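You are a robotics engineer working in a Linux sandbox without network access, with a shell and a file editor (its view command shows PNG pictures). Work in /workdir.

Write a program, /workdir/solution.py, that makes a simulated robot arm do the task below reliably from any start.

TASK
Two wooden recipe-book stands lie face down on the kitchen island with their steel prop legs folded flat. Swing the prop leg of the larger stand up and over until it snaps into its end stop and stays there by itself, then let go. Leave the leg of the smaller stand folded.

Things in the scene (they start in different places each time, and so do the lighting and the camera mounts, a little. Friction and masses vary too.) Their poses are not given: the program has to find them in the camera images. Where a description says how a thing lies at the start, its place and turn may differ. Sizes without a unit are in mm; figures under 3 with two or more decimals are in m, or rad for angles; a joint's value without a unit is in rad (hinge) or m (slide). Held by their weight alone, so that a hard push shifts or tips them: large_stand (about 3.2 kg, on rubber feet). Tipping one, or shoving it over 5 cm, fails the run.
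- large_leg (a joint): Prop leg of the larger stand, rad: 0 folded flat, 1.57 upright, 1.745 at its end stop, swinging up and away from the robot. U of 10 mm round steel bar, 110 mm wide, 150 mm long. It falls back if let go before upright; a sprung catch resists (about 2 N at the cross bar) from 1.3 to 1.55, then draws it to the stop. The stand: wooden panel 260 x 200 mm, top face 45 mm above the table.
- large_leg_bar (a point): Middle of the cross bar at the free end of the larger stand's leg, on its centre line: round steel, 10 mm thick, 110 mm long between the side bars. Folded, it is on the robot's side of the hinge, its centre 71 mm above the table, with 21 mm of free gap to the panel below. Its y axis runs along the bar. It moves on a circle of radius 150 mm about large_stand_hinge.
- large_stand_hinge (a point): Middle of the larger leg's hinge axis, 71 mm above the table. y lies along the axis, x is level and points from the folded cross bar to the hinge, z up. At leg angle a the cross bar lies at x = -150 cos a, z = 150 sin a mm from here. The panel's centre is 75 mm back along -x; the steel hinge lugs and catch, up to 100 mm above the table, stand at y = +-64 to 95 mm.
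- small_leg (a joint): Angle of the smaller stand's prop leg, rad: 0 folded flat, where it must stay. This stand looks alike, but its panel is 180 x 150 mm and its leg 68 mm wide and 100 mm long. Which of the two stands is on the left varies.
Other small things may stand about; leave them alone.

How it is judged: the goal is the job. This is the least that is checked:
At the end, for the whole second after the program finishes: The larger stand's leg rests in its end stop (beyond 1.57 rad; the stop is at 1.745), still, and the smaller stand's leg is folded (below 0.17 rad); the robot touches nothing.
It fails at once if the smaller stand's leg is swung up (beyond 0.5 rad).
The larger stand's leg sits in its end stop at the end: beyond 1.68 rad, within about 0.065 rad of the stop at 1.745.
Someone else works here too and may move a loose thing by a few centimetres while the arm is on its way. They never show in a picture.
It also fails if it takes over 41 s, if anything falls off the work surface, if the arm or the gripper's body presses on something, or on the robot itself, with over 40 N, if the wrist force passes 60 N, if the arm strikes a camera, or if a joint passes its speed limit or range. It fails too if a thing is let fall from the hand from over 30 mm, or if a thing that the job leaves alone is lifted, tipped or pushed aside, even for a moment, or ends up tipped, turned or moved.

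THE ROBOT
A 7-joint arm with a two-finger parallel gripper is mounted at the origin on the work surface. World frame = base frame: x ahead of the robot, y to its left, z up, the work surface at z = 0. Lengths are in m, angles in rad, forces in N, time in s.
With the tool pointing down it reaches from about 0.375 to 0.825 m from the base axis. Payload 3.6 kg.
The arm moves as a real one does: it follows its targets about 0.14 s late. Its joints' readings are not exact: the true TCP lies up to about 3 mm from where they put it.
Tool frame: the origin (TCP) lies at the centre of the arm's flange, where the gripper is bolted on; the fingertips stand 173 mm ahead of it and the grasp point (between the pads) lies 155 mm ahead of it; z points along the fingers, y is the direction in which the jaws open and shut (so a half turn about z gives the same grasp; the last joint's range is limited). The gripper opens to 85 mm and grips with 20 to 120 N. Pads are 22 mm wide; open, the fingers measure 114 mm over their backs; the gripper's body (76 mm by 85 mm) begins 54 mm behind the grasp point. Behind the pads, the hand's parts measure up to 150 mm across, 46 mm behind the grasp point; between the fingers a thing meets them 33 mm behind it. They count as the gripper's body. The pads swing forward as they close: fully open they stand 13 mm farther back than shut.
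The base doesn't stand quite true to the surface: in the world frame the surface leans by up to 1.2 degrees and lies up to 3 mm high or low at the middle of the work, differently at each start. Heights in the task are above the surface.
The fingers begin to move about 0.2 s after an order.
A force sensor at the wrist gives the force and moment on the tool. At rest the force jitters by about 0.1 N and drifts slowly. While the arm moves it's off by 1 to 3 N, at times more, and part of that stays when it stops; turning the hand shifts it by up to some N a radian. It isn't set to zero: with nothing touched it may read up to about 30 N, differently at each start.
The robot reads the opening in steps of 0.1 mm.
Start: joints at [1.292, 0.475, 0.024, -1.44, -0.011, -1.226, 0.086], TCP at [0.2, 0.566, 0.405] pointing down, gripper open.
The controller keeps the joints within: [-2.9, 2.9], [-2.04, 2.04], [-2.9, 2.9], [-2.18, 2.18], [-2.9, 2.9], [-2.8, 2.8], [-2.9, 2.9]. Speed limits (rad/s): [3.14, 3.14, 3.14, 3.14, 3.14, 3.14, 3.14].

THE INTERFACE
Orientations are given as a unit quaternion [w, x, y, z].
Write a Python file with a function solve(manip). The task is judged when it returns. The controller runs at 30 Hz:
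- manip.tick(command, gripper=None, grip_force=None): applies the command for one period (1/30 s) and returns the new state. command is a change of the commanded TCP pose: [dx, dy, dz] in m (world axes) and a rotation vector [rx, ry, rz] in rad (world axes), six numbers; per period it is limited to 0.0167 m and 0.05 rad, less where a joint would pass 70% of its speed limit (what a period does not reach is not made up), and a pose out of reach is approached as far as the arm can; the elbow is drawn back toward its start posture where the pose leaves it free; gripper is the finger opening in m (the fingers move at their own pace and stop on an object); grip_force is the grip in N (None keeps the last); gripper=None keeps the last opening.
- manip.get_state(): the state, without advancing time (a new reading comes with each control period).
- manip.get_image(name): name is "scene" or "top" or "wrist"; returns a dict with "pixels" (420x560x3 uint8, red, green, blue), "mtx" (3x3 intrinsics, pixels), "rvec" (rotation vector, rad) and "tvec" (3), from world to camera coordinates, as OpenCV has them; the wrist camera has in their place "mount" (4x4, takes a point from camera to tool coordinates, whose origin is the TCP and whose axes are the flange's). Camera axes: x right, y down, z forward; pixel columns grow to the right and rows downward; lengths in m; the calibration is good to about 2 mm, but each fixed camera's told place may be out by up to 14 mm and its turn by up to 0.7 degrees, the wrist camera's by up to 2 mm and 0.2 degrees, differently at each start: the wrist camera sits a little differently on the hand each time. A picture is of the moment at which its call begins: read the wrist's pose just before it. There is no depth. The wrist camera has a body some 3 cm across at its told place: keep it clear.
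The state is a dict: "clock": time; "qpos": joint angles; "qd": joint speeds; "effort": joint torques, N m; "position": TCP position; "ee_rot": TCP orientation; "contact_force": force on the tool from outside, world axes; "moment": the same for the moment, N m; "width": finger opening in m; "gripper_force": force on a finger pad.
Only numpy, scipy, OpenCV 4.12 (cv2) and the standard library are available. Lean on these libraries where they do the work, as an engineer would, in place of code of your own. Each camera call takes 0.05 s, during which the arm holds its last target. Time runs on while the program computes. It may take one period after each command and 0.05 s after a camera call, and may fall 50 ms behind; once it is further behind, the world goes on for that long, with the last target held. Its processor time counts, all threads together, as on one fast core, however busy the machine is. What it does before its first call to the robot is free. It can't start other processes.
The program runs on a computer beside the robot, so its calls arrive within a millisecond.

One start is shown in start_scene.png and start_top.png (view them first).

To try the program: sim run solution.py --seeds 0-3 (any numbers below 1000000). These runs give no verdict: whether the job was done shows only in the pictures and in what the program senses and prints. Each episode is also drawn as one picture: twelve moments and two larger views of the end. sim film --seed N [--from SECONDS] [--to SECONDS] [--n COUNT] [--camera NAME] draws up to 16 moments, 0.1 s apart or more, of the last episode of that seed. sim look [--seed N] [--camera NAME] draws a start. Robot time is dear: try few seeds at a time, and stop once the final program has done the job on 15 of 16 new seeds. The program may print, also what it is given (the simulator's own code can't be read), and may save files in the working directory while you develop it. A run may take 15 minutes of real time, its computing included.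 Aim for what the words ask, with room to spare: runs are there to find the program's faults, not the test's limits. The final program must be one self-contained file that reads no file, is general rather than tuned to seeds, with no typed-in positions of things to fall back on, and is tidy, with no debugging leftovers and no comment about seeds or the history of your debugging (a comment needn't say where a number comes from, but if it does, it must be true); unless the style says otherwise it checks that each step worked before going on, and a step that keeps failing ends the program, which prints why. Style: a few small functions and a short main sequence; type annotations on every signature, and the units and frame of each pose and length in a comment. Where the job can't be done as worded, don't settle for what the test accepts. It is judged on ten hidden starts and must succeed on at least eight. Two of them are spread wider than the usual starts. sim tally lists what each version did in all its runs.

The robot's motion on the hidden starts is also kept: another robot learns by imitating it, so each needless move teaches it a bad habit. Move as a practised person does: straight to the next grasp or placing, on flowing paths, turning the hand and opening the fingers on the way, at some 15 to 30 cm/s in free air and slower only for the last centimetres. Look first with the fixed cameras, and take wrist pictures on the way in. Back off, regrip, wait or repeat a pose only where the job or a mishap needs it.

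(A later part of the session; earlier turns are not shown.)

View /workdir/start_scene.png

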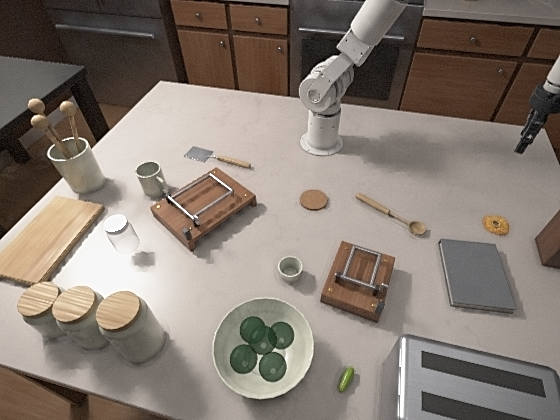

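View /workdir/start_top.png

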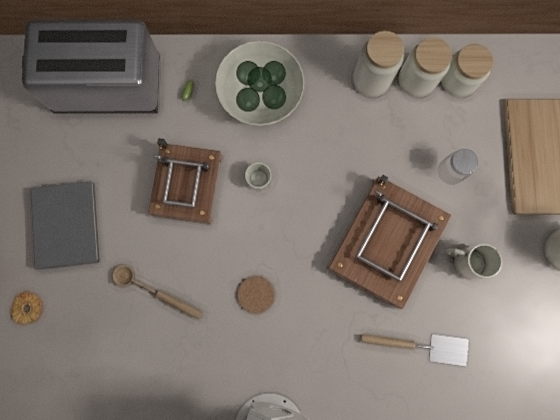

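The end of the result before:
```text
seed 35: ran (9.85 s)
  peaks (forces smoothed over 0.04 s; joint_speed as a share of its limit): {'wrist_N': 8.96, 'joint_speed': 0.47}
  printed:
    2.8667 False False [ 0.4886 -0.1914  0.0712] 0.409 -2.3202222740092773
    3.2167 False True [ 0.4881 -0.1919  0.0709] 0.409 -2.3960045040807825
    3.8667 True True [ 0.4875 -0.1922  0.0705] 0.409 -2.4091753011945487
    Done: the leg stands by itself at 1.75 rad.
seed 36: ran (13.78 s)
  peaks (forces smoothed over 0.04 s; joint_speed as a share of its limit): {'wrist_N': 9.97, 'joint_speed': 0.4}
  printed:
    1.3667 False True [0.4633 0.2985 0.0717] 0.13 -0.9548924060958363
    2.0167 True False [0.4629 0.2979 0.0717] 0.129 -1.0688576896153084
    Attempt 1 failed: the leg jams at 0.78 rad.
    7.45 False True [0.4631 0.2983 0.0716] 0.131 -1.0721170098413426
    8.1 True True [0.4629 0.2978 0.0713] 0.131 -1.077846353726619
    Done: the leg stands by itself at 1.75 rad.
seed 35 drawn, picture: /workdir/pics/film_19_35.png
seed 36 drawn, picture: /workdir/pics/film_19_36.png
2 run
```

```bash
cd /workdir; cat solution.py; sim run solution.py --seeds 1000-1007
```

```text
"""Swing the prop leg of the larger recipe-book stand up into its end stop.

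The top camera finds the leg, the wrist camera refines it on the way in, and the
hand, pointing down, pinches the round cross bar and carries it around the hinge.

Units are m, rad, s and N. Points and vectors are in the world frame unless noted.
The leg frame has its origin at the middle of the folded cross bar, x toward the
hinge, y along the bar and z up from the panel.
"""
from dataclasses import dataclass
from typing import Any, Optional

import cv2
import numpy as np
from scipy.optimize import least_squares
from scipy.spatial.transform import Rotation

cv2.setNumThreads(1)

UP = np.array([0.0, 0.0, 1.0])  # unit vector, world
LEG_LENGTH = 0.150      # m, hinge axis to cross bar
LEG_WIDTH = 0.110       # m, between the side bars' centre lines
BAR_RADIUS = 0.005      # m
BAR_HEIGHT = 0.071      # m, folded cross bar above the table
STOP_ANGLE = 1.745      # rad, leg angle at the end stop
SEATED_ANGLE = 1.70     # rad, least measured leg angle that counts as in the stop
CAUGHT_ANGLE = 1.60     # rad, beyond which the catch draws the leg on by itself

GRASP_HEIGHT = 0.155    # m, TCP above the cross bar when holding it
CLEAR_HEIGHT = 0.215    # m, TCP above the cross bar with the fingertips clear of it
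LOOK_HEIGHT = 0.310     # m, TCP above the cross bar with the whole leg in view
WIDE_OPENING = 0.085    # m, fingers out of the wrist camera's way
OPENING = 0.045         # m, between the pads around the cross bar
CLEAR_OPENING = 0.022   # m, from which the pads no longer touch the cross bar
GRIP_FORCE = 20.0       # N, light, so that the bar turns between the pads

PERIOD = 1 / 30         # s
LAG = 0.14              # s, of the arm behind its target
TRAVEL_SPEED = 0.28     # m/s
SWING_SPEED = 0.16      # m/s, of the cross bar
CREEP_SPEED = 0.013     # m/s, over the last millimetres into the stop
INNER_REACH = 0.40      # m, least distance of the travel path from the base axis
ACCELERATION = 0.9      # m/s^2
ATTEMPTS = 3


class StepFailed(Exception):
    """A step did not work; the message says why."""


@dataclass
class Leg:
    """Pose of the leg frame in the world."""
    origin: np.ndarray  # m, world
    turn: Rotation      # leg frame to world

    def point(self, local: np.ndarray) -> np.ndarray:
        """World position (m) of points given in the leg frame (m)."""
        return self.origin + self.turn.apply(local)

    def bar(self, angle: float, radius: float = LEG_LENGTH) -> np.ndarray:
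        """World position (m) of the cross bar's middle at a leg angle (rad)."""
        return self.point(np.array([LEG_LENGTH - radius * np.cos(angle), 0.0, radius * np.sin(angle)]))

    def angle_of(self, point: np.ndarray) -> float:
        """Leg angle (rad) at which the cross bar is nearest to point (m, world)."""
        x, _, z = self.turn.inv().apply(point - self.origin)
        return float(np.arctan2(z, LEG_LENGTH - x))

    @property
    def yaw(self) -> float:
        """Heading (rad) of the leg frame's x axis about world z."""
        return float(self.turn.as_euler("ZYX")[0])


# ---------------------------------------------------------------- seeing

@dataclass
class View:
    """One picture and its camera."""
    warmth: np.ndarray      # per pixel: about 0.2 on wood, about 0 on steel
    projection: np.ndarray  # 3x4, world (m) to pixels
    eye: np.ndarray         # m, camera centre, world


def take_view(manip: Any, camera: str) -> View:
    """Take a picture and reduce it to a cue that shadows hardly change."""
    state = manip.get_state()
    image = manip.get_image(camera)
    if camera == "wrist":
        tool = np.eye(4)  # tool to world, m
        tool[:3, :3] = Rotation.from_quat(state["ee_rot"], scalar_first=True).as_matrix()
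        tool[:3, 3] = state["position"]
        to_camera = np.linalg.inv(tool @ image["mount"])[:3]
    else:
        to_camera = np.c_[Rotation.from_rotvec(image["rvec"]).as_matrix(), image["tvec"]]
    red, _, blue = cv2.split(cv2.GaussianBlur(image["pixels"].astype(np.float32), (0, 0), 0.7))
    return View((red - blue) / (red + blue + 20), image["mtx"] @ to_camera,
                -to_camera[:, :3].T @ to_camera[:, 3])


def search_leg(view: View, centre: np.ndarray, half_size: float, yaws: np.ndarray) -> tuple[Leg, float]:
    """Match the folded leg's steel rectangle in a level square about centre (m, world).

    Returns the best pose among the given yaws (rad) and its score, 0 to 1.
    """
    cell = 0.003  # m
    size = int(2 * half_size / cell)
    grid = np.array([[cell, 0, centre[0] - half_size], [0, cell, centre[1] - half_size],
                     [0, 0, centre[2]], [0, 0, 1]])  # cell indices to world, m
    flat = cv2.warpPerspective(view.warmth, view.projection @ grid, (size, size),
                               flags=cv2.WARP_INVERSE_MAP | cv2.INTER_LINEAR)
    disc = cv2.getStructuringElement(cv2.MORPH_ELLIPSE, (7, 7))
    steel = np.minimum(cv2.morphologyEx(flat, cv2.MORPH_BLACKHAT, disc) / 0.15, 1)
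    half = int(0.11 / cell)
    x, y = np.meshgrid(*[np.arange(-half, half + 1) * cell] * 2)  # m, from the leg's middle
    matches = []
    for yaw in yaws:
        along, across = np.cos(yaw) * x + np.sin(yaw) * y, np.cos(yaw) * y - np.sin(yaw) * x
        off_bar = np.abs(np.maximum(np.abs(along) - LEG_LENGTH / 2, np.abs(across) - LEG_WIDTH / 2))
        template = np.interp(off_bar, [0.003, 0.007, 0.015, 0.018], [1, -0.5, -0.5, 0]).astype(np.float32)
        scores = cv2.matchTemplate(steel, template / template[template > 0].sum(), cv2.TM_CCORR)
        _, score, _, (column, row) = cv2.minMaxLoc(scores)
        turn = Rotation.from_rotvec(yaw * UP)
        middle = grid[:3] @ [column + half, row + half, 1]
        matches.append((Leg(middle - turn.apply([LEG_LENGTH / 2, 0, 0]), turn), score))
    return max(matches, key=lambda match: match[1])


def trace_bars(view: View, points: np.ndarray, axes: np.ndarray, reach: float) -> tuple[np.ndarray, np.ndarray]:
    """Slide points (m, world) across bars with the given axes onto the bars' centre lines.

    Returns the moved points, and for each whether steel with wood on both sides
    was seen within reach (m).
    """
    step, edge = 0.0005, 4  # m between samples; samples to each side of an edge
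    radius, slide = round(BAR_RADIUS / step), round(reach / step)  # samples
    across = np.cross(axes, points - view.eye)
    across /= np.linalg.norm(across, axis=1, keepdims=True)
    span = slide + radius + edge
    samples = points[:, None] + step * np.arange(-span, span + 1)[:, None] * across[:, None]
    pixels = cv2.perspectiveTransform(samples, view.projection).astype(np.float32)
    profile = cv2.remap(view.warmth, pixels, None, cv2.INTER_LINEAR)
    rise = cv2.blur(profile[:, 2 * edge:] - profile[:, :-2 * edge], (7, 1))
    into, out_of = -rise[:, :-2 * radius], rise[:, 2 * radius:]
    best = (into + out_of).argmax(axis=1)
    contrast = np.minimum(into, out_of)[np.arange(len(points)), best]
    seen = (contrast > 0.05) & (best > 0) & (best < 2 * slide)
    return points + step * (best - slide)[:, None] * across, seen


def fit_leg(view: View, guess: Leg, freedom: np.ndarray) -> tuple[Leg, np.ndarray]:
    """Fit the folded leg's pose to its bars in a wrist picture.

    freedom is the guess's uncertainty: x, y, z (m) and turns about them (rad), world.
    Returns the pose and the share seen of cross bar, axle and the two side bars.
    """
    spread = np.linspace(-1, 1, 16)
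    local = np.array(  # m, leg frame, clear of the corners
        [[x, s * (LEG_WIDTH / 2 - 0.014), 0] for x in (0, LEG_LENGTH) for s in spread]
        + [[LEG_LENGTH / 2 + s * (LEG_LENGTH / 2 - 0.014), y, 0]
           for y in (-LEG_WIDTH / 2, LEG_WIDTH / 2) for s in spread])
    axes = guess.turn.apply(np.repeat([[0.0, 1, 0], [1, 0, 0]], 2 * len(spread), axis=0))

    def moved(change: np.ndarray) -> Leg:
        shift, turn = np.split(change * freedom, 2)
        return Leg(guess.origin + shift, Rotation.from_rotvec(turn) * guess.turn)

    change = np.zeros(6)
    for reach in (0.010, 0.004):  # m
        traced, seen = trace_bars(view, moved(change).point(local), axes, reach)
        normals = np.cross(axes, traced - view.eye)
        normals /= np.linalg.norm(normals, axis=1, keepdims=True)

        def misfit(trial: np.ndarray) -> np.ndarray:
            distance = np.sum((moved(trial).point(local) - traced) * normals, axis=1)  # m
            return np.r_[distance[seen] / 0.0007, trial]

        change = least_squares(misfit, change, loss="soft_l1", max_nfev=12).x
    return moved(change), seen.reshape(4, -1).mean(axis=1)


def find_leg(manip: Any) -> Optional[Leg]:
    """Find the larger leg, folded, with the fixed cameras; good to about 3 cm."""
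    workspace = np.array([0.5, 0.0, BAR_HEIGHT])  # m, world, middle of the searched square
    for camera in ("top", "scene"):
        leg, score = search_leg(take_view(manip, camera), workspace, 0.6, np.radians(np.arange(-88, 89, 4)))
        if score > 0.35:
            return leg
    return None


def refine_leg(manip: Any, leg: Leg, close_up: bool) -> tuple[Leg, bool]:
    """Find the leg again in a wrist picture. Returns its pose and whether all four bars showed.

    A close-up shows only part of the leg, so it leans on the height and tilt already found.
    """
    view = take_view(manip, "wrist")
    middle = leg.point(np.array([LEG_LENGTH / 2, 0, 0]))
    found, _ = search_leg(view, middle, 0.20, leg.yaw + np.radians(np.arange(-18, 19, 3)))
    if close_up:
        turn = Rotation.from_rotvec((found.yaw - leg.yaw) * UP) * leg.turn
        fitted, seen = fit_leg(view, Leg(np.r_[found.origin[:2], leg.origin[2]], turn),
                               np.array([0.01, 0.01, 0.001, 0.002, 0.002, 0.05]))
    else:
        fitted, seen = fit_leg(view, found, np.array([0.01, 0.01, 0.01, 0.012, 0.012, 0.05]))
    if min(seen[:2].max(), seen[2:].max()) < (0.5 if close_up else 0.2):
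        raise StepFailed("the wrist camera does not show the folded leg")
    return fitted, bool(seen.min() > 0.2)


def check_seated(manip: Any, leg: Leg) -> float:
    """Fail unless the wrist camera shows the cross bar at the stop. Returns the leg angle (rad)."""
    axis = leg.turn.apply([0.0, 1, 0])
    points = leg.bar(STOP_ANGLE) + np.linspace(-0.045, 0.045, 31)[:, None] * axis  # m, world
    traced, seen = trace_bars(take_view(manip, "wrist"), points, axis, 0.009)
    if seen.sum() >= 5:
        angle = float(np.median([leg.angle_of(point) for point in traced[seen]]))
        if angle > SEATED_ANGLE:
            return angle
    raise StepFailed("the wrist camera does not show the leg in its end stop")


# ---------------------------------------------------------------- moving

class Arm:
    """Keeps the TCP's target and moves it smoothly."""

    def __init__(self, manip: Any) -> None:
        self.manip = manip
        self.state = manip.get_state()
        self.target = np.array(self.state["position"])  # m, world
        self.velocity = np.zeros(3)                     # m/s, world
        self.turn = Rotation.from_quat(self.state["ee_rot"], scalar_first=True)  # tool to world
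        self.wanted_turn = self.turn
        self.turn_speed = 0.0                           # rad/s
        self.opening: Optional[float] = None            # m
        self.trail = [np.r_[self.state["clock"], self.target]]  # s and m: past targets
        self.forces = [np.array(self.state["contact_force"])]   # N, world: past readings

    def force(self, count: int = 2) -> np.ndarray:
        """Mean of the last wrist force readings (N, world), with the sensor's offset."""
        return np.mean(self.forces[-count:], axis=0)

    def step(self, velocity: np.ndarray, trim: bool = True) -> None:
        """Move one period at velocity (m/s, world), turning toward the wanted orientation.

        With trim, the offset between the target and the measured TCP is worked off.
        """
        left = (self.wanted_turn * self.turn.inv()).as_rotvec()  # rad
        angle = np.linalg.norm(left)
        self.turn_speed = min(self.turn_speed + 3.0 * PERIOD, 1.3, 2.0 * angle)
        spin = left * self.turn_speed * PERIOD / max(angle, 1e-9)
        shift = velocity * PERIOD
        if trim:
            times, *past = np.transpose(self.trail[-12:])
            expected = np.array([np.interp(self.state["clock"] - LAG, times, axis) for axis in past])
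            shift = shift + 0.06 * (expected - self.state["position"])
        self.velocity = velocity
        self.target = self.target + velocity * PERIOD
        self.turn = Rotation.from_rotvec(spin) * self.turn
        self.state = self.manip.tick(np.r_[shift, spin], gripper=self.opening, grip_force=GRIP_FORCE)
        self.trail.append(np.r_[self.state["clock"], self.target])
        self.forces.append(np.array(self.state["contact_force"]))

    def steer(self, goal: np.ndarray, speed: float, blend: float = 0.0, trim: bool = True) -> None:
        """Move one period toward goal (m, world) at up to speed (m/s), braking for blend (m) beyond it."""
        distance = max(np.linalg.norm(goal - self.target), 1e-9)  # m
        room = distance + blend
        wanted = (goal - self.target) / distance * min(speed, np.sqrt(ACCELERATION * room), 9 * room)
        change = wanted - self.velocity
        self.step(self.velocity + change * min(1, ACCELERATION * PERIOD / max(np.linalg.norm(change), 1e-9)), trim)

    def glide(self, goal: np.ndarray, speed: float, blend: float = 0.0, force_limit: float = 15.0) -> None:
        """Move to goal (m, world) at up to speed (m/s); fail on a force over force_limit (N).

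        With blend (m), return that far short of it, still moving, for the next move to take over.
        """
        rest = self.force(4)
        while np.linalg.norm(goal - self.target) > max(blend, 0.001):
            self.steer(goal, speed, blend)
            if np.linalg.norm(self.force() - rest) > force_limit:
                raise StepFailed("the hand ran into something")

    def face(self, leg: Leg) -> None:
        """Start turning the hand, pointing down, so that the jaws close across the bar.

        Takes the shorter way that leaves the last joint within its range over the bar.
        """
        heading = self.turn.as_euler("ZYX")[0]  # rad, of the tool's x axis about world z
        sweep = np.arctan2(leg.origin[1], leg.origin[0]) - np.arctan2(self.target[1], self.target[0])
        last_joint = self.state["qpos"][6] + sweep  # rad, on arrival if the hand kept its heading
        limit = 2.85 - 0.15 * abs(sweep)            # rad, with room for the elbow's drift on the way
        nearest = (leg.yaw - heading) % np.pi - np.pi / 2
        turns = [turn for turn in (nearest, nearest - np.pi, nearest + np.pi) if abs(last_joint - turn) < limit]
        self.wanted_turn = Rotation.from_euler("ZX", [heading + min(turns, key=abs, default=nearest), np.pi])

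    @property
    def holds_bar(self) -> bool:
        """Whether the pads are about one bar's thickness apart."""
        return abs(self.state["width"] - 2 * BAR_RADIUS) < 0.005


# ---------------------------------------------------------------- the job

def fly_over(arm: Arm, leg: Leg, blend: float) -> None:
    """Travel to within blend (m) of where the wrist camera sees the whole leg, curving around the base."""
    arm.face(leg)
    arm.opening = WIDE_OPENING
    goal = leg.point(np.array([0.03, 0, 0])) + LOOK_HEIGHT * UP  # m, world
    for point in np.linspace(arm.target, goal, 12)[1:-1]:
        point[:2] *= max(1, INNER_REACH / np.linalg.norm(point[:2]))
        arm.glide(point, TRAVEL_SPEED, blend=0.12)
    arm.glide(goal, TRAVEL_SPEED, blend)
    while (arm.wanted_turn * arm.turn.inv()).magnitude() > 0.3:
        arm.steer(goal, TRAVEL_SPEED)


def come_down(arm: Arm, leg: Leg) -> Leg:
    """Bring the fingers astride the cross bar, looking on the way. Returns the refined pose."""
    leg, whole = refine_leg(arm.manip, leg, close_up=False)
    if not whole:  # the stand has been moved partly out of view
        fly_over(arm, leg, blend=0.015)
        leg, _ = refine_leg(arm.manip, leg, close_up=False)
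    arm.opening = OPENING
    for _ in range(ATTEMPTS):
        arm.face(leg)
        arm.glide(leg.origin + CLEAR_HEIGHT * UP, 0.20, blend=0.012)
        expected = leg.origin
        leg, _ = refine_leg(arm.manip, leg, close_up=True)
        if np.linalg.norm(leg.origin - expected) < 0.010:
            arm.face(leg)
            arm.glide(leg.origin + GRASP_HEIGHT * UP, 0.12, blend=0.004, force_limit=8.0)
            return leg
    raise StepFailed("the stand does not keep still")


def pinch(arm: Arm, leg: Leg) -> np.ndarray:
    """Close on the cross bar. Returns the force reading (N, world) from just before touching it."""
    arm.opening = 0.0
    rest = arm.force(4)
    for _ in range(40):
        free = arm.state["width"] > CLEAR_OPENING
        if free:
            rest = arm.force(4)
        arm.steer(leg.origin + GRASP_HEIGHT * UP, 0.12, trim=free)
        if arm.state["gripper_force"] > GRIP_FORCE / 2:
            break
    if not arm.holds_bar:
        raise StepFailed(f"the fingers missed the cross bar (opening {arm.state['width'] * 1000:.0f} mm)")
    return rest


def swing(arm: Arm, leg: Leg, rest: np.ndarray) -> None:
    """Carry the cross bar around the hinge until the end stop is felt, yielding to forces off the arc.

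    rest is the force reading (N, world) with nothing touched.
    """
    target_offset = arm.target - leg.origin               # m, world, cross bar to TCP target
    measured_offset = arm.state["position"] - leg.origin  # m, world, cross bar to measured TCP
    sideways = leg.turn.apply([0.0, 1, 0])
    give = np.zeros(2)         # m, off the arc: outward and sideways
    ordered, speed = 0.0, 0.0  # rad, leg angle of the target; m/s along the arc
    least_push = np.inf        # N, along the arc, since the catch took over
    while ordered < STOP_ANGLE + 0.04:
        angle = leg.angle_of(arm.state["position"] - measured_offset)
        outward, onward = leg.turn.apply([[-np.cos(angle), 0, np.sin(angle)], [np.sin(angle), 0, np.cos(angle)]])
        force = arm.force() - rest
        if not arm.holds_bar:
            raise StepFailed(f"the cross bar slipped out at {angle:.2f} rad")
        if angle > CAUGHT_ANGLE:
            push = -force @ onward
            least_push = min(least_push, push)
            if push > least_push + (2.5 if angle > STOP_ANGLE - 0.025 else 7.0):
                arm.step(-onward * CREEP_SPEED * LAG / PERIOD, trim=False)  # cancel the travel still to come
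                return
        elif np.linalg.norm(force) > 22.0 or ordered - angle > 0.35:
            raise StepFailed(f"the leg jams at {angle:.2f} rad")
        off_arc = np.array([force @ outward, force @ sideways])  # N
        give += 0.0024 * (off_arc - np.clip(off_arc, -2.0, 2.0)) * PERIOD
        to_creep = max(STOP_ANGLE - 0.02 - ordered, 0.0) * LEG_LENGTH  # m
        speed = min(speed + 0.5 * PERIOD, SWING_SPEED, np.sqrt(CREEP_SPEED ** 2 + 0.5 * to_creep))
        ordered += speed * PERIOD / LEG_LENGTH
        rolled = BAR_RADIUS * min(ordered, 1.2)  # m, the turning bar rolls toward the fingertips
        goal = leg.bar(ordered, LEG_LENGTH + give[0]) + give[1] * sideways + rolled * UP + target_offset
        arm.step((goal - arm.target) / PERIOD, trim=False)


def lay_back(arm: Arm, leg: Leg) -> None:
    """Carry a half-raised leg back down, so that it does not fall when let go."""
    start = leg.angle_of(arm.target - GRASP_HEIGHT * UP)       # rad
    off_arc = arm.target - GRASP_HEIGHT * UP - leg.bar(start)  # m, world
    for angle in np.arange(start, 0.03, -0.02):
        goal = leg.bar(angle) + GRASP_HEIGHT * UP + off_arc * angle / start
        arm.step((goal - arm.target) / PERIOD, trim=False)


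def let_go(arm: Arm) -> None:
    """Open the fingers and lift them clear of the bar."""
    arm.opening = OPENING
    for _ in range(30):
        arm.step(np.zeros(3), trim=False)
        if arm.state["width"] > CLEAR_OPENING:
            arm.glide(arm.target + (CLEAR_HEIGHT - GRASP_HEIGHT) * UP, 0.20, force_limit=np.inf)
            return
    raise StepFailed("the fingers do not open")


def raise_leg(arm: Arm, leg: Leg) -> float:
    """From above the folded leg: grasp, swing, let go. Returns the leg angle (rad) seen afterwards."""
    try:
        leg = come_down(arm, leg)
        swing(arm, leg, pinch(arm, leg))
    except StepFailed:
        if arm.holds_bar:
            lay_back(arm, leg)
        raise
    finally:
        let_go(arm)
    return check_seated(arm.manip, leg)


def solve(manip: Any) -> None:
    """Raise the larger stand's leg into its end stop."""
    arm = Arm(manip)
    leg = None
    for attempt in range(ATTEMPTS):
        try:
            leg = find_leg(manip) or leg
            if leg is None:
                raise StepFailed("the fixed cameras do not show the larger leg lying folded")
            fly_over(arm, leg, blend=0.025 if attempt == 0 else 0.0)
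            print(f"Done: the leg stands by itself at {raise_leg(arm, leg):.2f} rad.")
            return
        except StepFailed as reason:
            print(f"Attempt {attempt + 1} failed: {reason}.")
    print("Giving up.")
seed 1000: ran (9.13 s)
  peaks (forces smoothed over 0.04 s; joint_speed as a share of its limit): {'wrist_N': 15.43, 'joint_speed': 0.24}
  printed:
    Done: the leg stands by itself at 1.73 rad.
seed 1001: ran (8.17 s)
  peaks (forces smoothed over 0.04 s; joint_speed as a share of its limit): {'wrist_N': 11.3, 'joint_speed': 0.3}
  printed:
    Done: the leg stands by itself at 1.75 rad.
seed 1002: ran (9.8 s)
  peaks (forces smoothed over 0.04 s; joint_speed as a share of its limit): {'wrist_N': 15.69, 'joint_speed': 0.27}
  printed:
    Done: the leg stands by itself at 1.75 rad.
seed 1003: ran (8.43 s)
  peaks (forces smoothed over 0.04 s; joint_speed as a share of its limit): {'wrist_N': 11.44, 'joint_speed': 0.21}
  printed:
    Done: the leg stands by itself at 1.75 rad.
seed 1004: ran (8.23 s)
  peaks (forces smoothed over 0.04 s; joint_speed as a share of its limit): {'wrist_N': 13.21, 'joint_speed': 0.2}
  printed:
    Done: the leg stands by itself at 1.75 rad.
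seed 1005: ran (8.88 s)
  peaks (forces smoothed over 0.04 s; joint_speed as a share of its limit): {'wrist_N': 10.11, 'joint_speed': 0.18}
  printed:
    Done: the leg stands by itself at 1.76 rad.
seed 1006: ran (10.17 s)
  peaks (forces smoothed over 0.04 s; joint_speed as a share of its limit): {'wrist_N': 11.74, 'joint_speed': 0.26}
  printed:
    Done: the leg stands by itself at 1.75 rad.
seed 1007: ran (9.5 s)
  peaks (forces smoothed over 0.04 s; joint_speed as a share of its limit): {'wrist_N': 10.76, 'joint_speed': 0.23}
  printed:
    Done: the leg stands by itself at 1.74 rad.
seed 1000 drawn, picture: /workdir/pics/film_27_1000.png
seed 1001 drawn, picture: /workdir/pics/film_27_1001.png
seed 1002 drawn, picture: /workdir/pics/film_27_1002.png
seed 1003 drawn, picture: /workdir/pics/film_27_1003.png
seed 1004 drawn, picture: /workdir/pics/film_27_1004.png
seed 1005 drawn, picture: /workdir/pics/film_27_1005.png
seed 1006 drawn, picture: /workdir/pics/film_27_1006.png
seed 1007 drawn, picture: /workdir/pics/film_27_1007.png
8 run
```

```bash
cd /workdir; sim run solution.py --seeds 1008-1015 | grep -v -e drawn -e printed; python3 -c "
import cv2,glob,numpy as np
for k,r in enumerate((range(1000,1008),range(1008,1016))):
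    T=[]
    for s in r:
        I=cv2.imread(glob.glob(f'pics/film_*_{s}.png')[0])
        T.append(np.hstack([np.vstack([cv2.resize(I[:225,:300],(200,150),interpolation=cv2.INTER_AREA),cv2.resize(I[450:675,900:],(200,150),interpolation=cv2.INTER_AREA)]),cv2.resize(I[675:],(800,300),interpolation=cv2.INTER_AREA)]))
    cv2.imwrite(f'e{k}.png',np.vstack([np.hstack(T[i:i+2]) for i in range(0,8,2)]))
"; sim tally | tail -8
```

View /workdir/e0.png

View /workdir/e1.png

```text
seed 1008: ran (9.97 s)
  peaks (forces smoothed over 0.04 s; joint_speed as a share of its limit): {'wrist_N': 10.56, 'joint_speed': 0.35}
    Done: the leg stands by itself at 1.74 rad.
seed 1009: ran (7.93 s)
  peaks (forces smoothed over 0.04 s; joint_speed as a share of its limit): {'wrist_N': 12.24, 'joint_speed': 0.22}
    Done: the leg stands by itself at 1.74 rad.
seed 1010: ran (9.83 s)
  peaks (forces smoothed over 0.04 s; joint_speed as a share of its limit): {'wrist_N': 11.49, 'joint_speed': 0.27}
    Done: the leg stands by itself at 1.75 rad.
seed 1011: ran (9.8 s)
  peaks (forces smoothed over 0.04 s; joint_speed as a share of its limit): {'wrist_N': 15.38, 'joint_speed': 0.27}
    Done: the leg stands by itself at 1.75 rad.
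seed 1012: ran (8.3 s)
  peaks (forces smoothed over 0.04 s; joint_speed as a share of its limit): {'wrist_N': 11.17, 'joint_speed': 0.5}
    Done: the leg stands by itself at 1.75 rad.
seed 1013: ran (8.5 s)
  peaks (forces smoothed over 0.04 s; joint_speed as a share of its limit): {'wrist_N': 12.26, 'joint_speed': 0.2}
    Done: the leg stands by itself at 1.74 rad.
seed 1014: ran (10.35 s)
  peaks (forces smoothed over 0.04 s; joint_speed as a share of its limit): {'wrist_N': 10.32, 'joint_speed': 0.26}
    Done: the leg stands by itself at 1.76 rad.
seed 1015: ran (9.5 s)
  peaks (forces smoothed over 0.04 s; joint_speed as a share of its limit): {'wrist_N': 19.56, 'joint_speed': 0.27}
    Done: the leg stands by itself at 1.74 rad.
8 run
version 3, dev.py: 1 runs, on seeds 1; peak wrist force 14 N, highest fall 0 mm, largest shift of a thing to be left alone 0 mm
version 4, dev.py: 2 runs, on seeds 37-38; peak wrist force 20 N, highest fall 0 mm, largest shift of a thing to be left alone 0 mm
version 5, dev.py: 4 runs, on seeds 38-41; peak wrist force 14 N, highest fall 0 mm, largest shift of a thing to be left alone 0 mm
version 6, dev.py: 4 runs, on seeds 39-42; peak wrist force 13 N, highest fall 0 mm, largest shift of a thing to be left alone 0 mm
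version 7, dev1.py: 1 runs, on seeds 13; peak wrist force 10 N, highest fall 0 mm, largest shift of a thing to be left alone 0 mm
version 8, dev2.py: 1 runs, on seeds 15; peak wrist force 17 N, highest fall 0 mm, largest shift of a thing to be left alone 0 mm
version 9, dev1.py: 2 runs, on seeds 35-36; peak wrist force 10 N, highest fall 0 mm, largest shift of a thing to be left alone 0 mm
version 10, solution.py as it stands: 16 runs, on seeds 1000-1015; peak wrist force 20 N, highest fall 0 mm, largest shift of a thing to be left alone 0 mm
```

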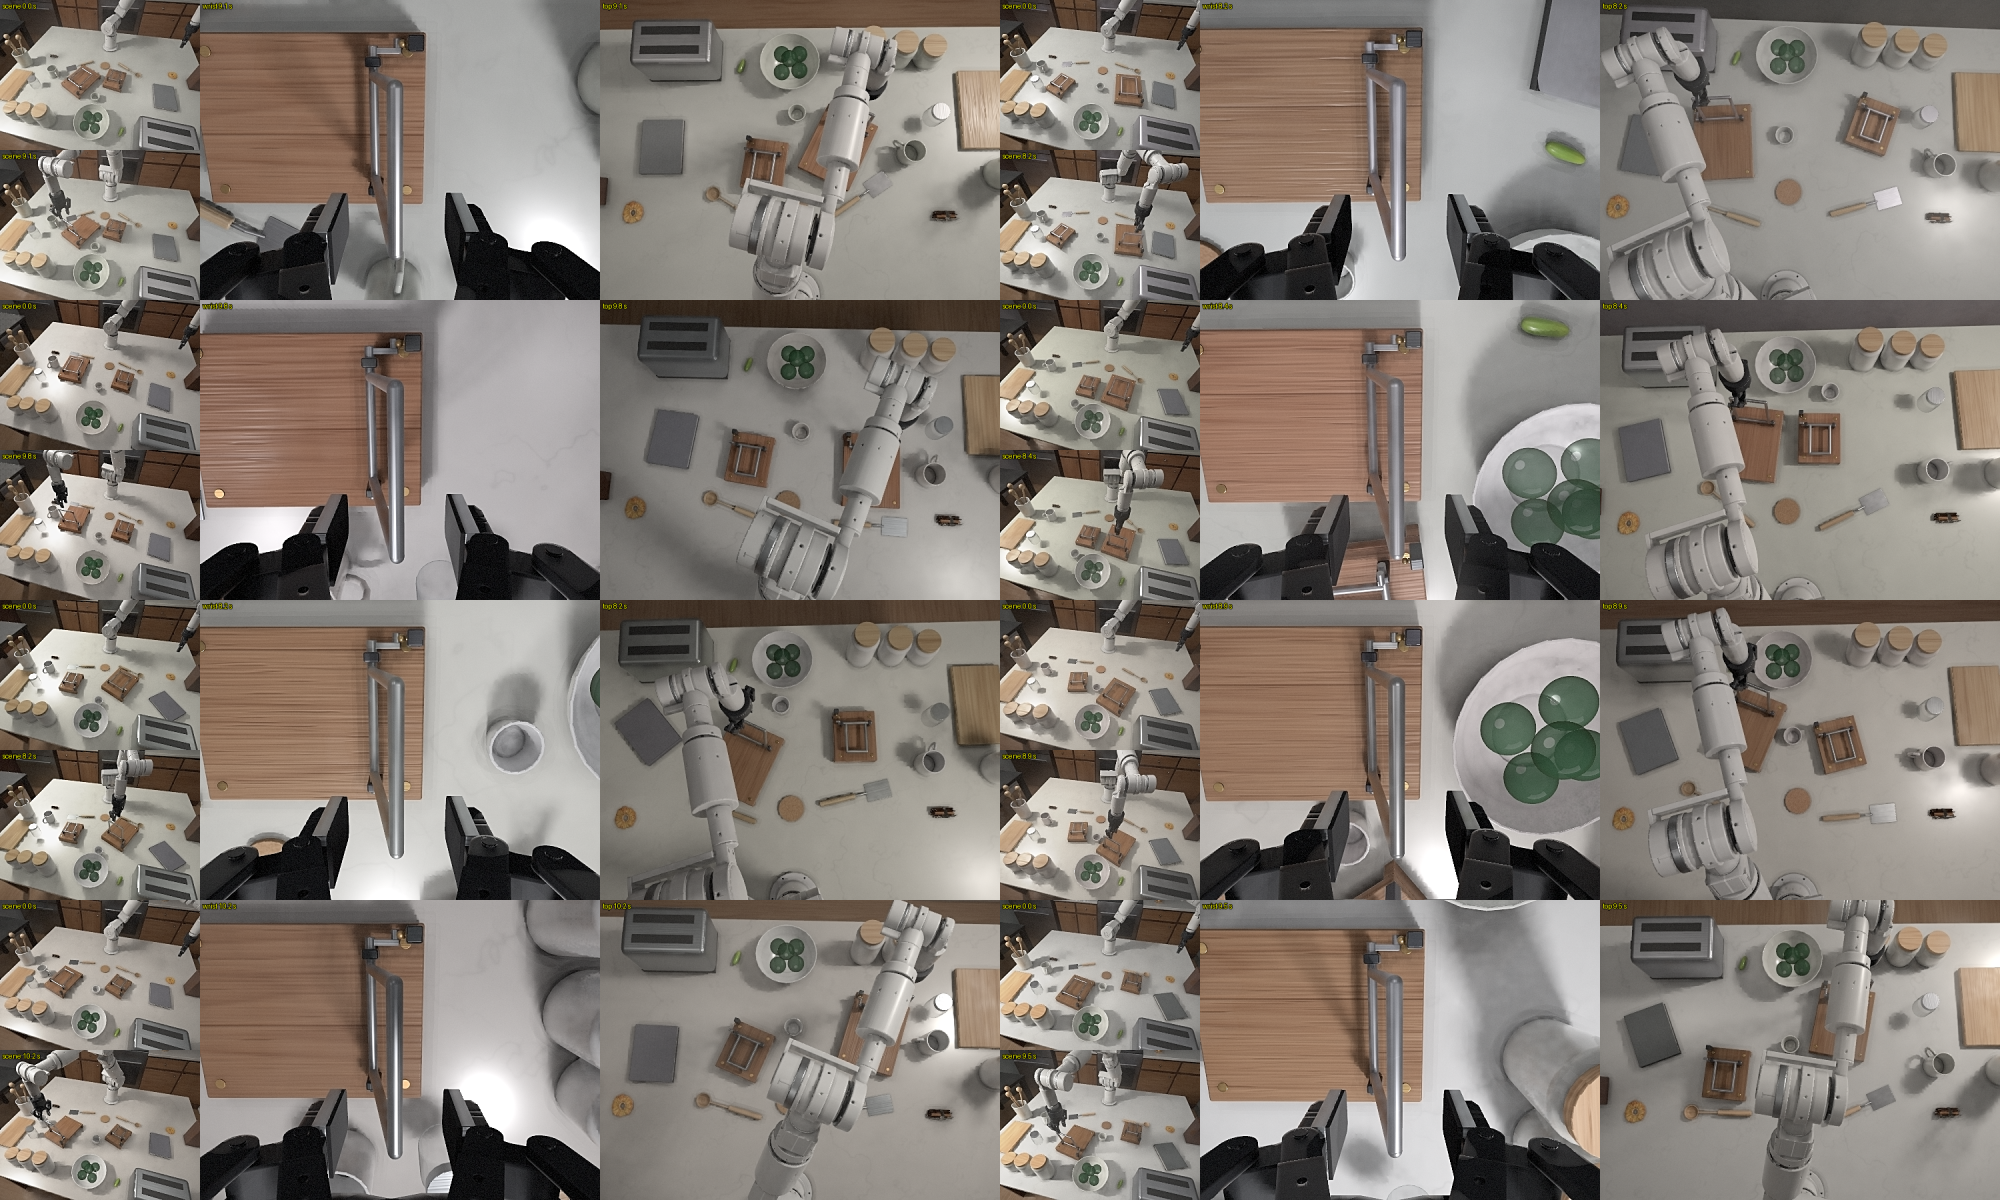

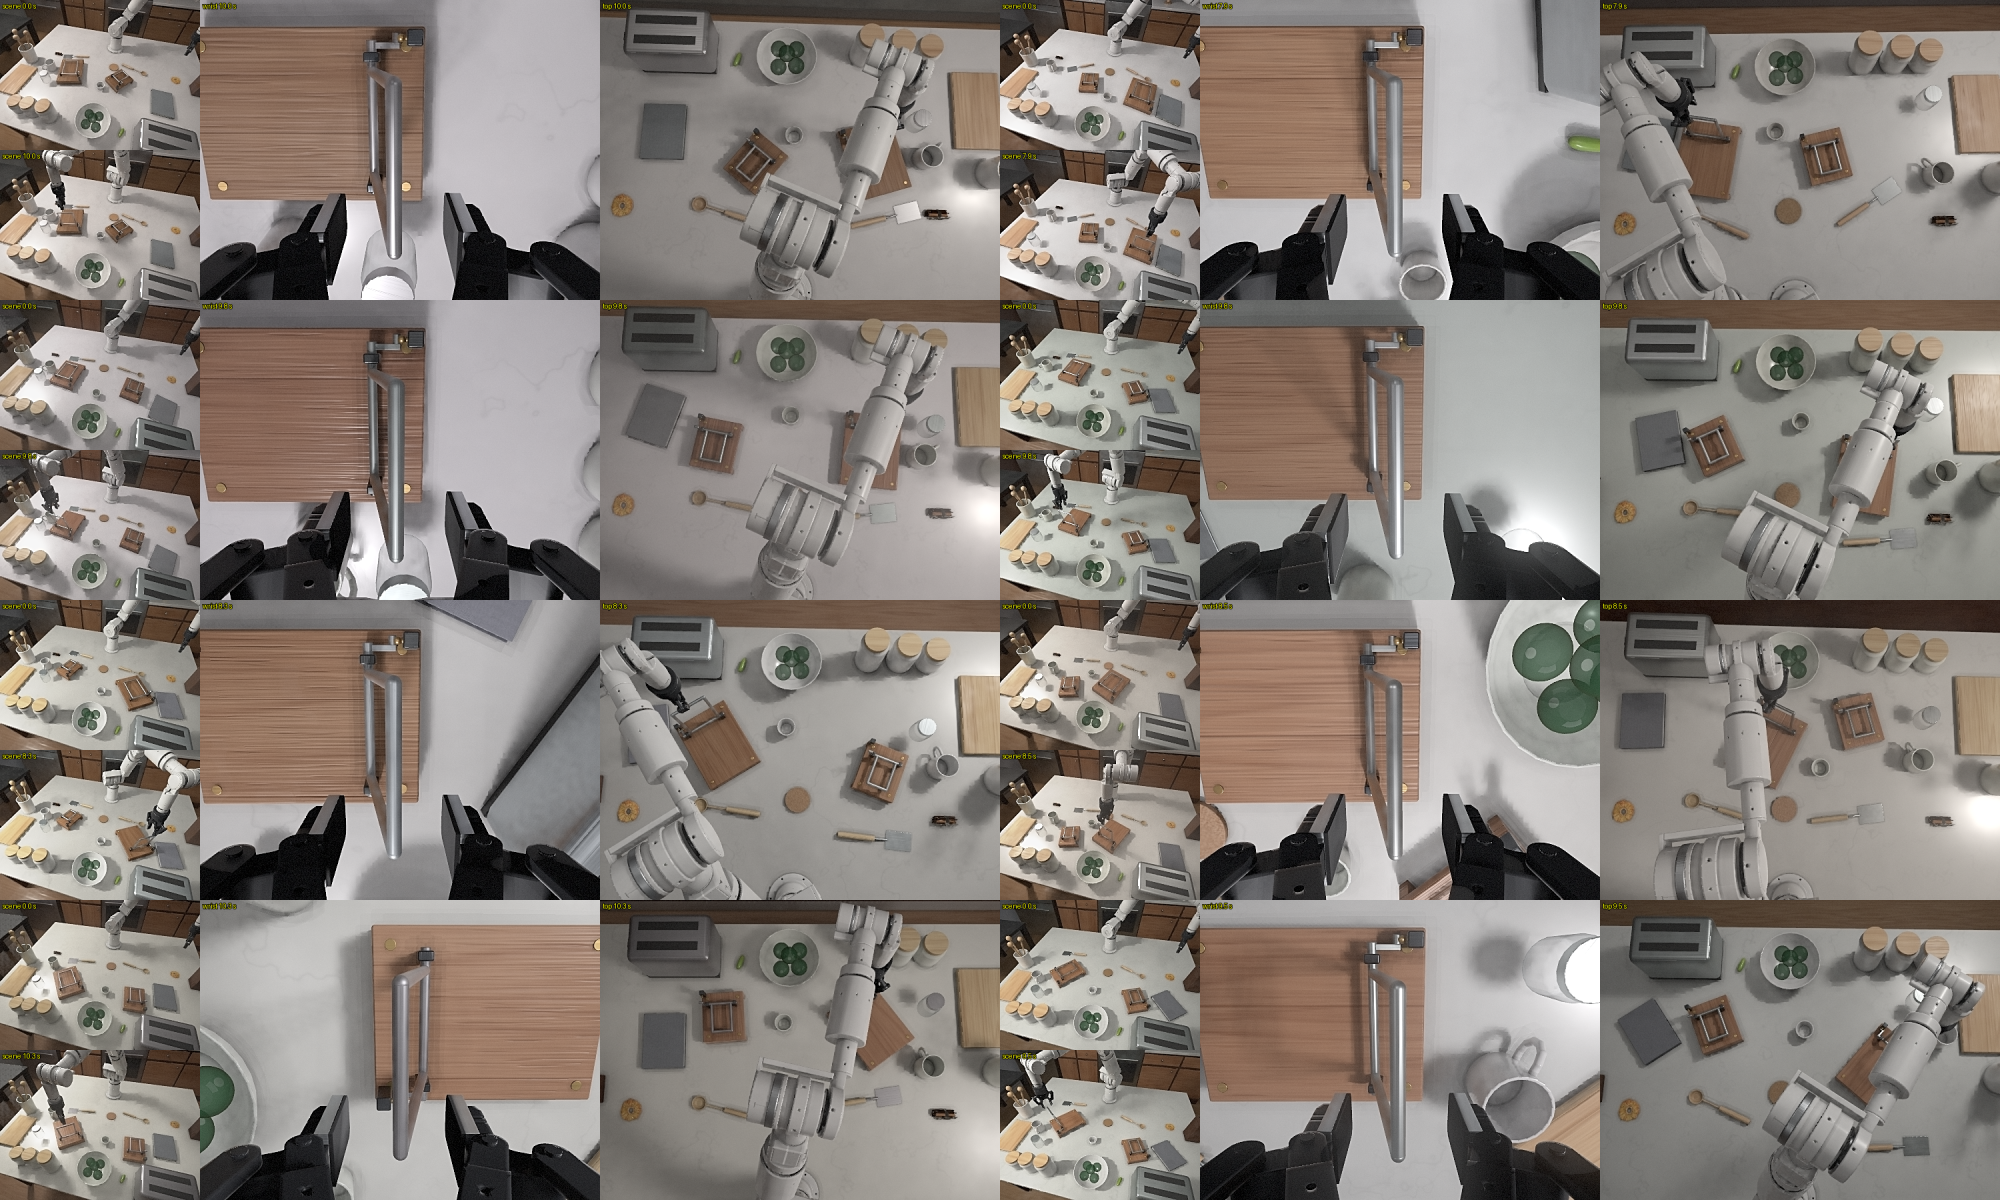

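```bash
cd /workdir; rm -rf data __pycache__ dev*.py t?.py f?.py fly.py rec.py perc.py probe.py edit.py m.png e?.png out.txt looks.txt; ls; grep -nciE 'dbg|seed|open\(' solution.py; sim tally | tail -1
```

```text
pics
solution.py
start_scene.png
start_top.png
0
version 10, solution.py as it stands: 16 runs, on seeds 1000-1015; peak wrist force 20 N, highest fall 0 mm, largest shift of a thing to be left alone 0 mm
```

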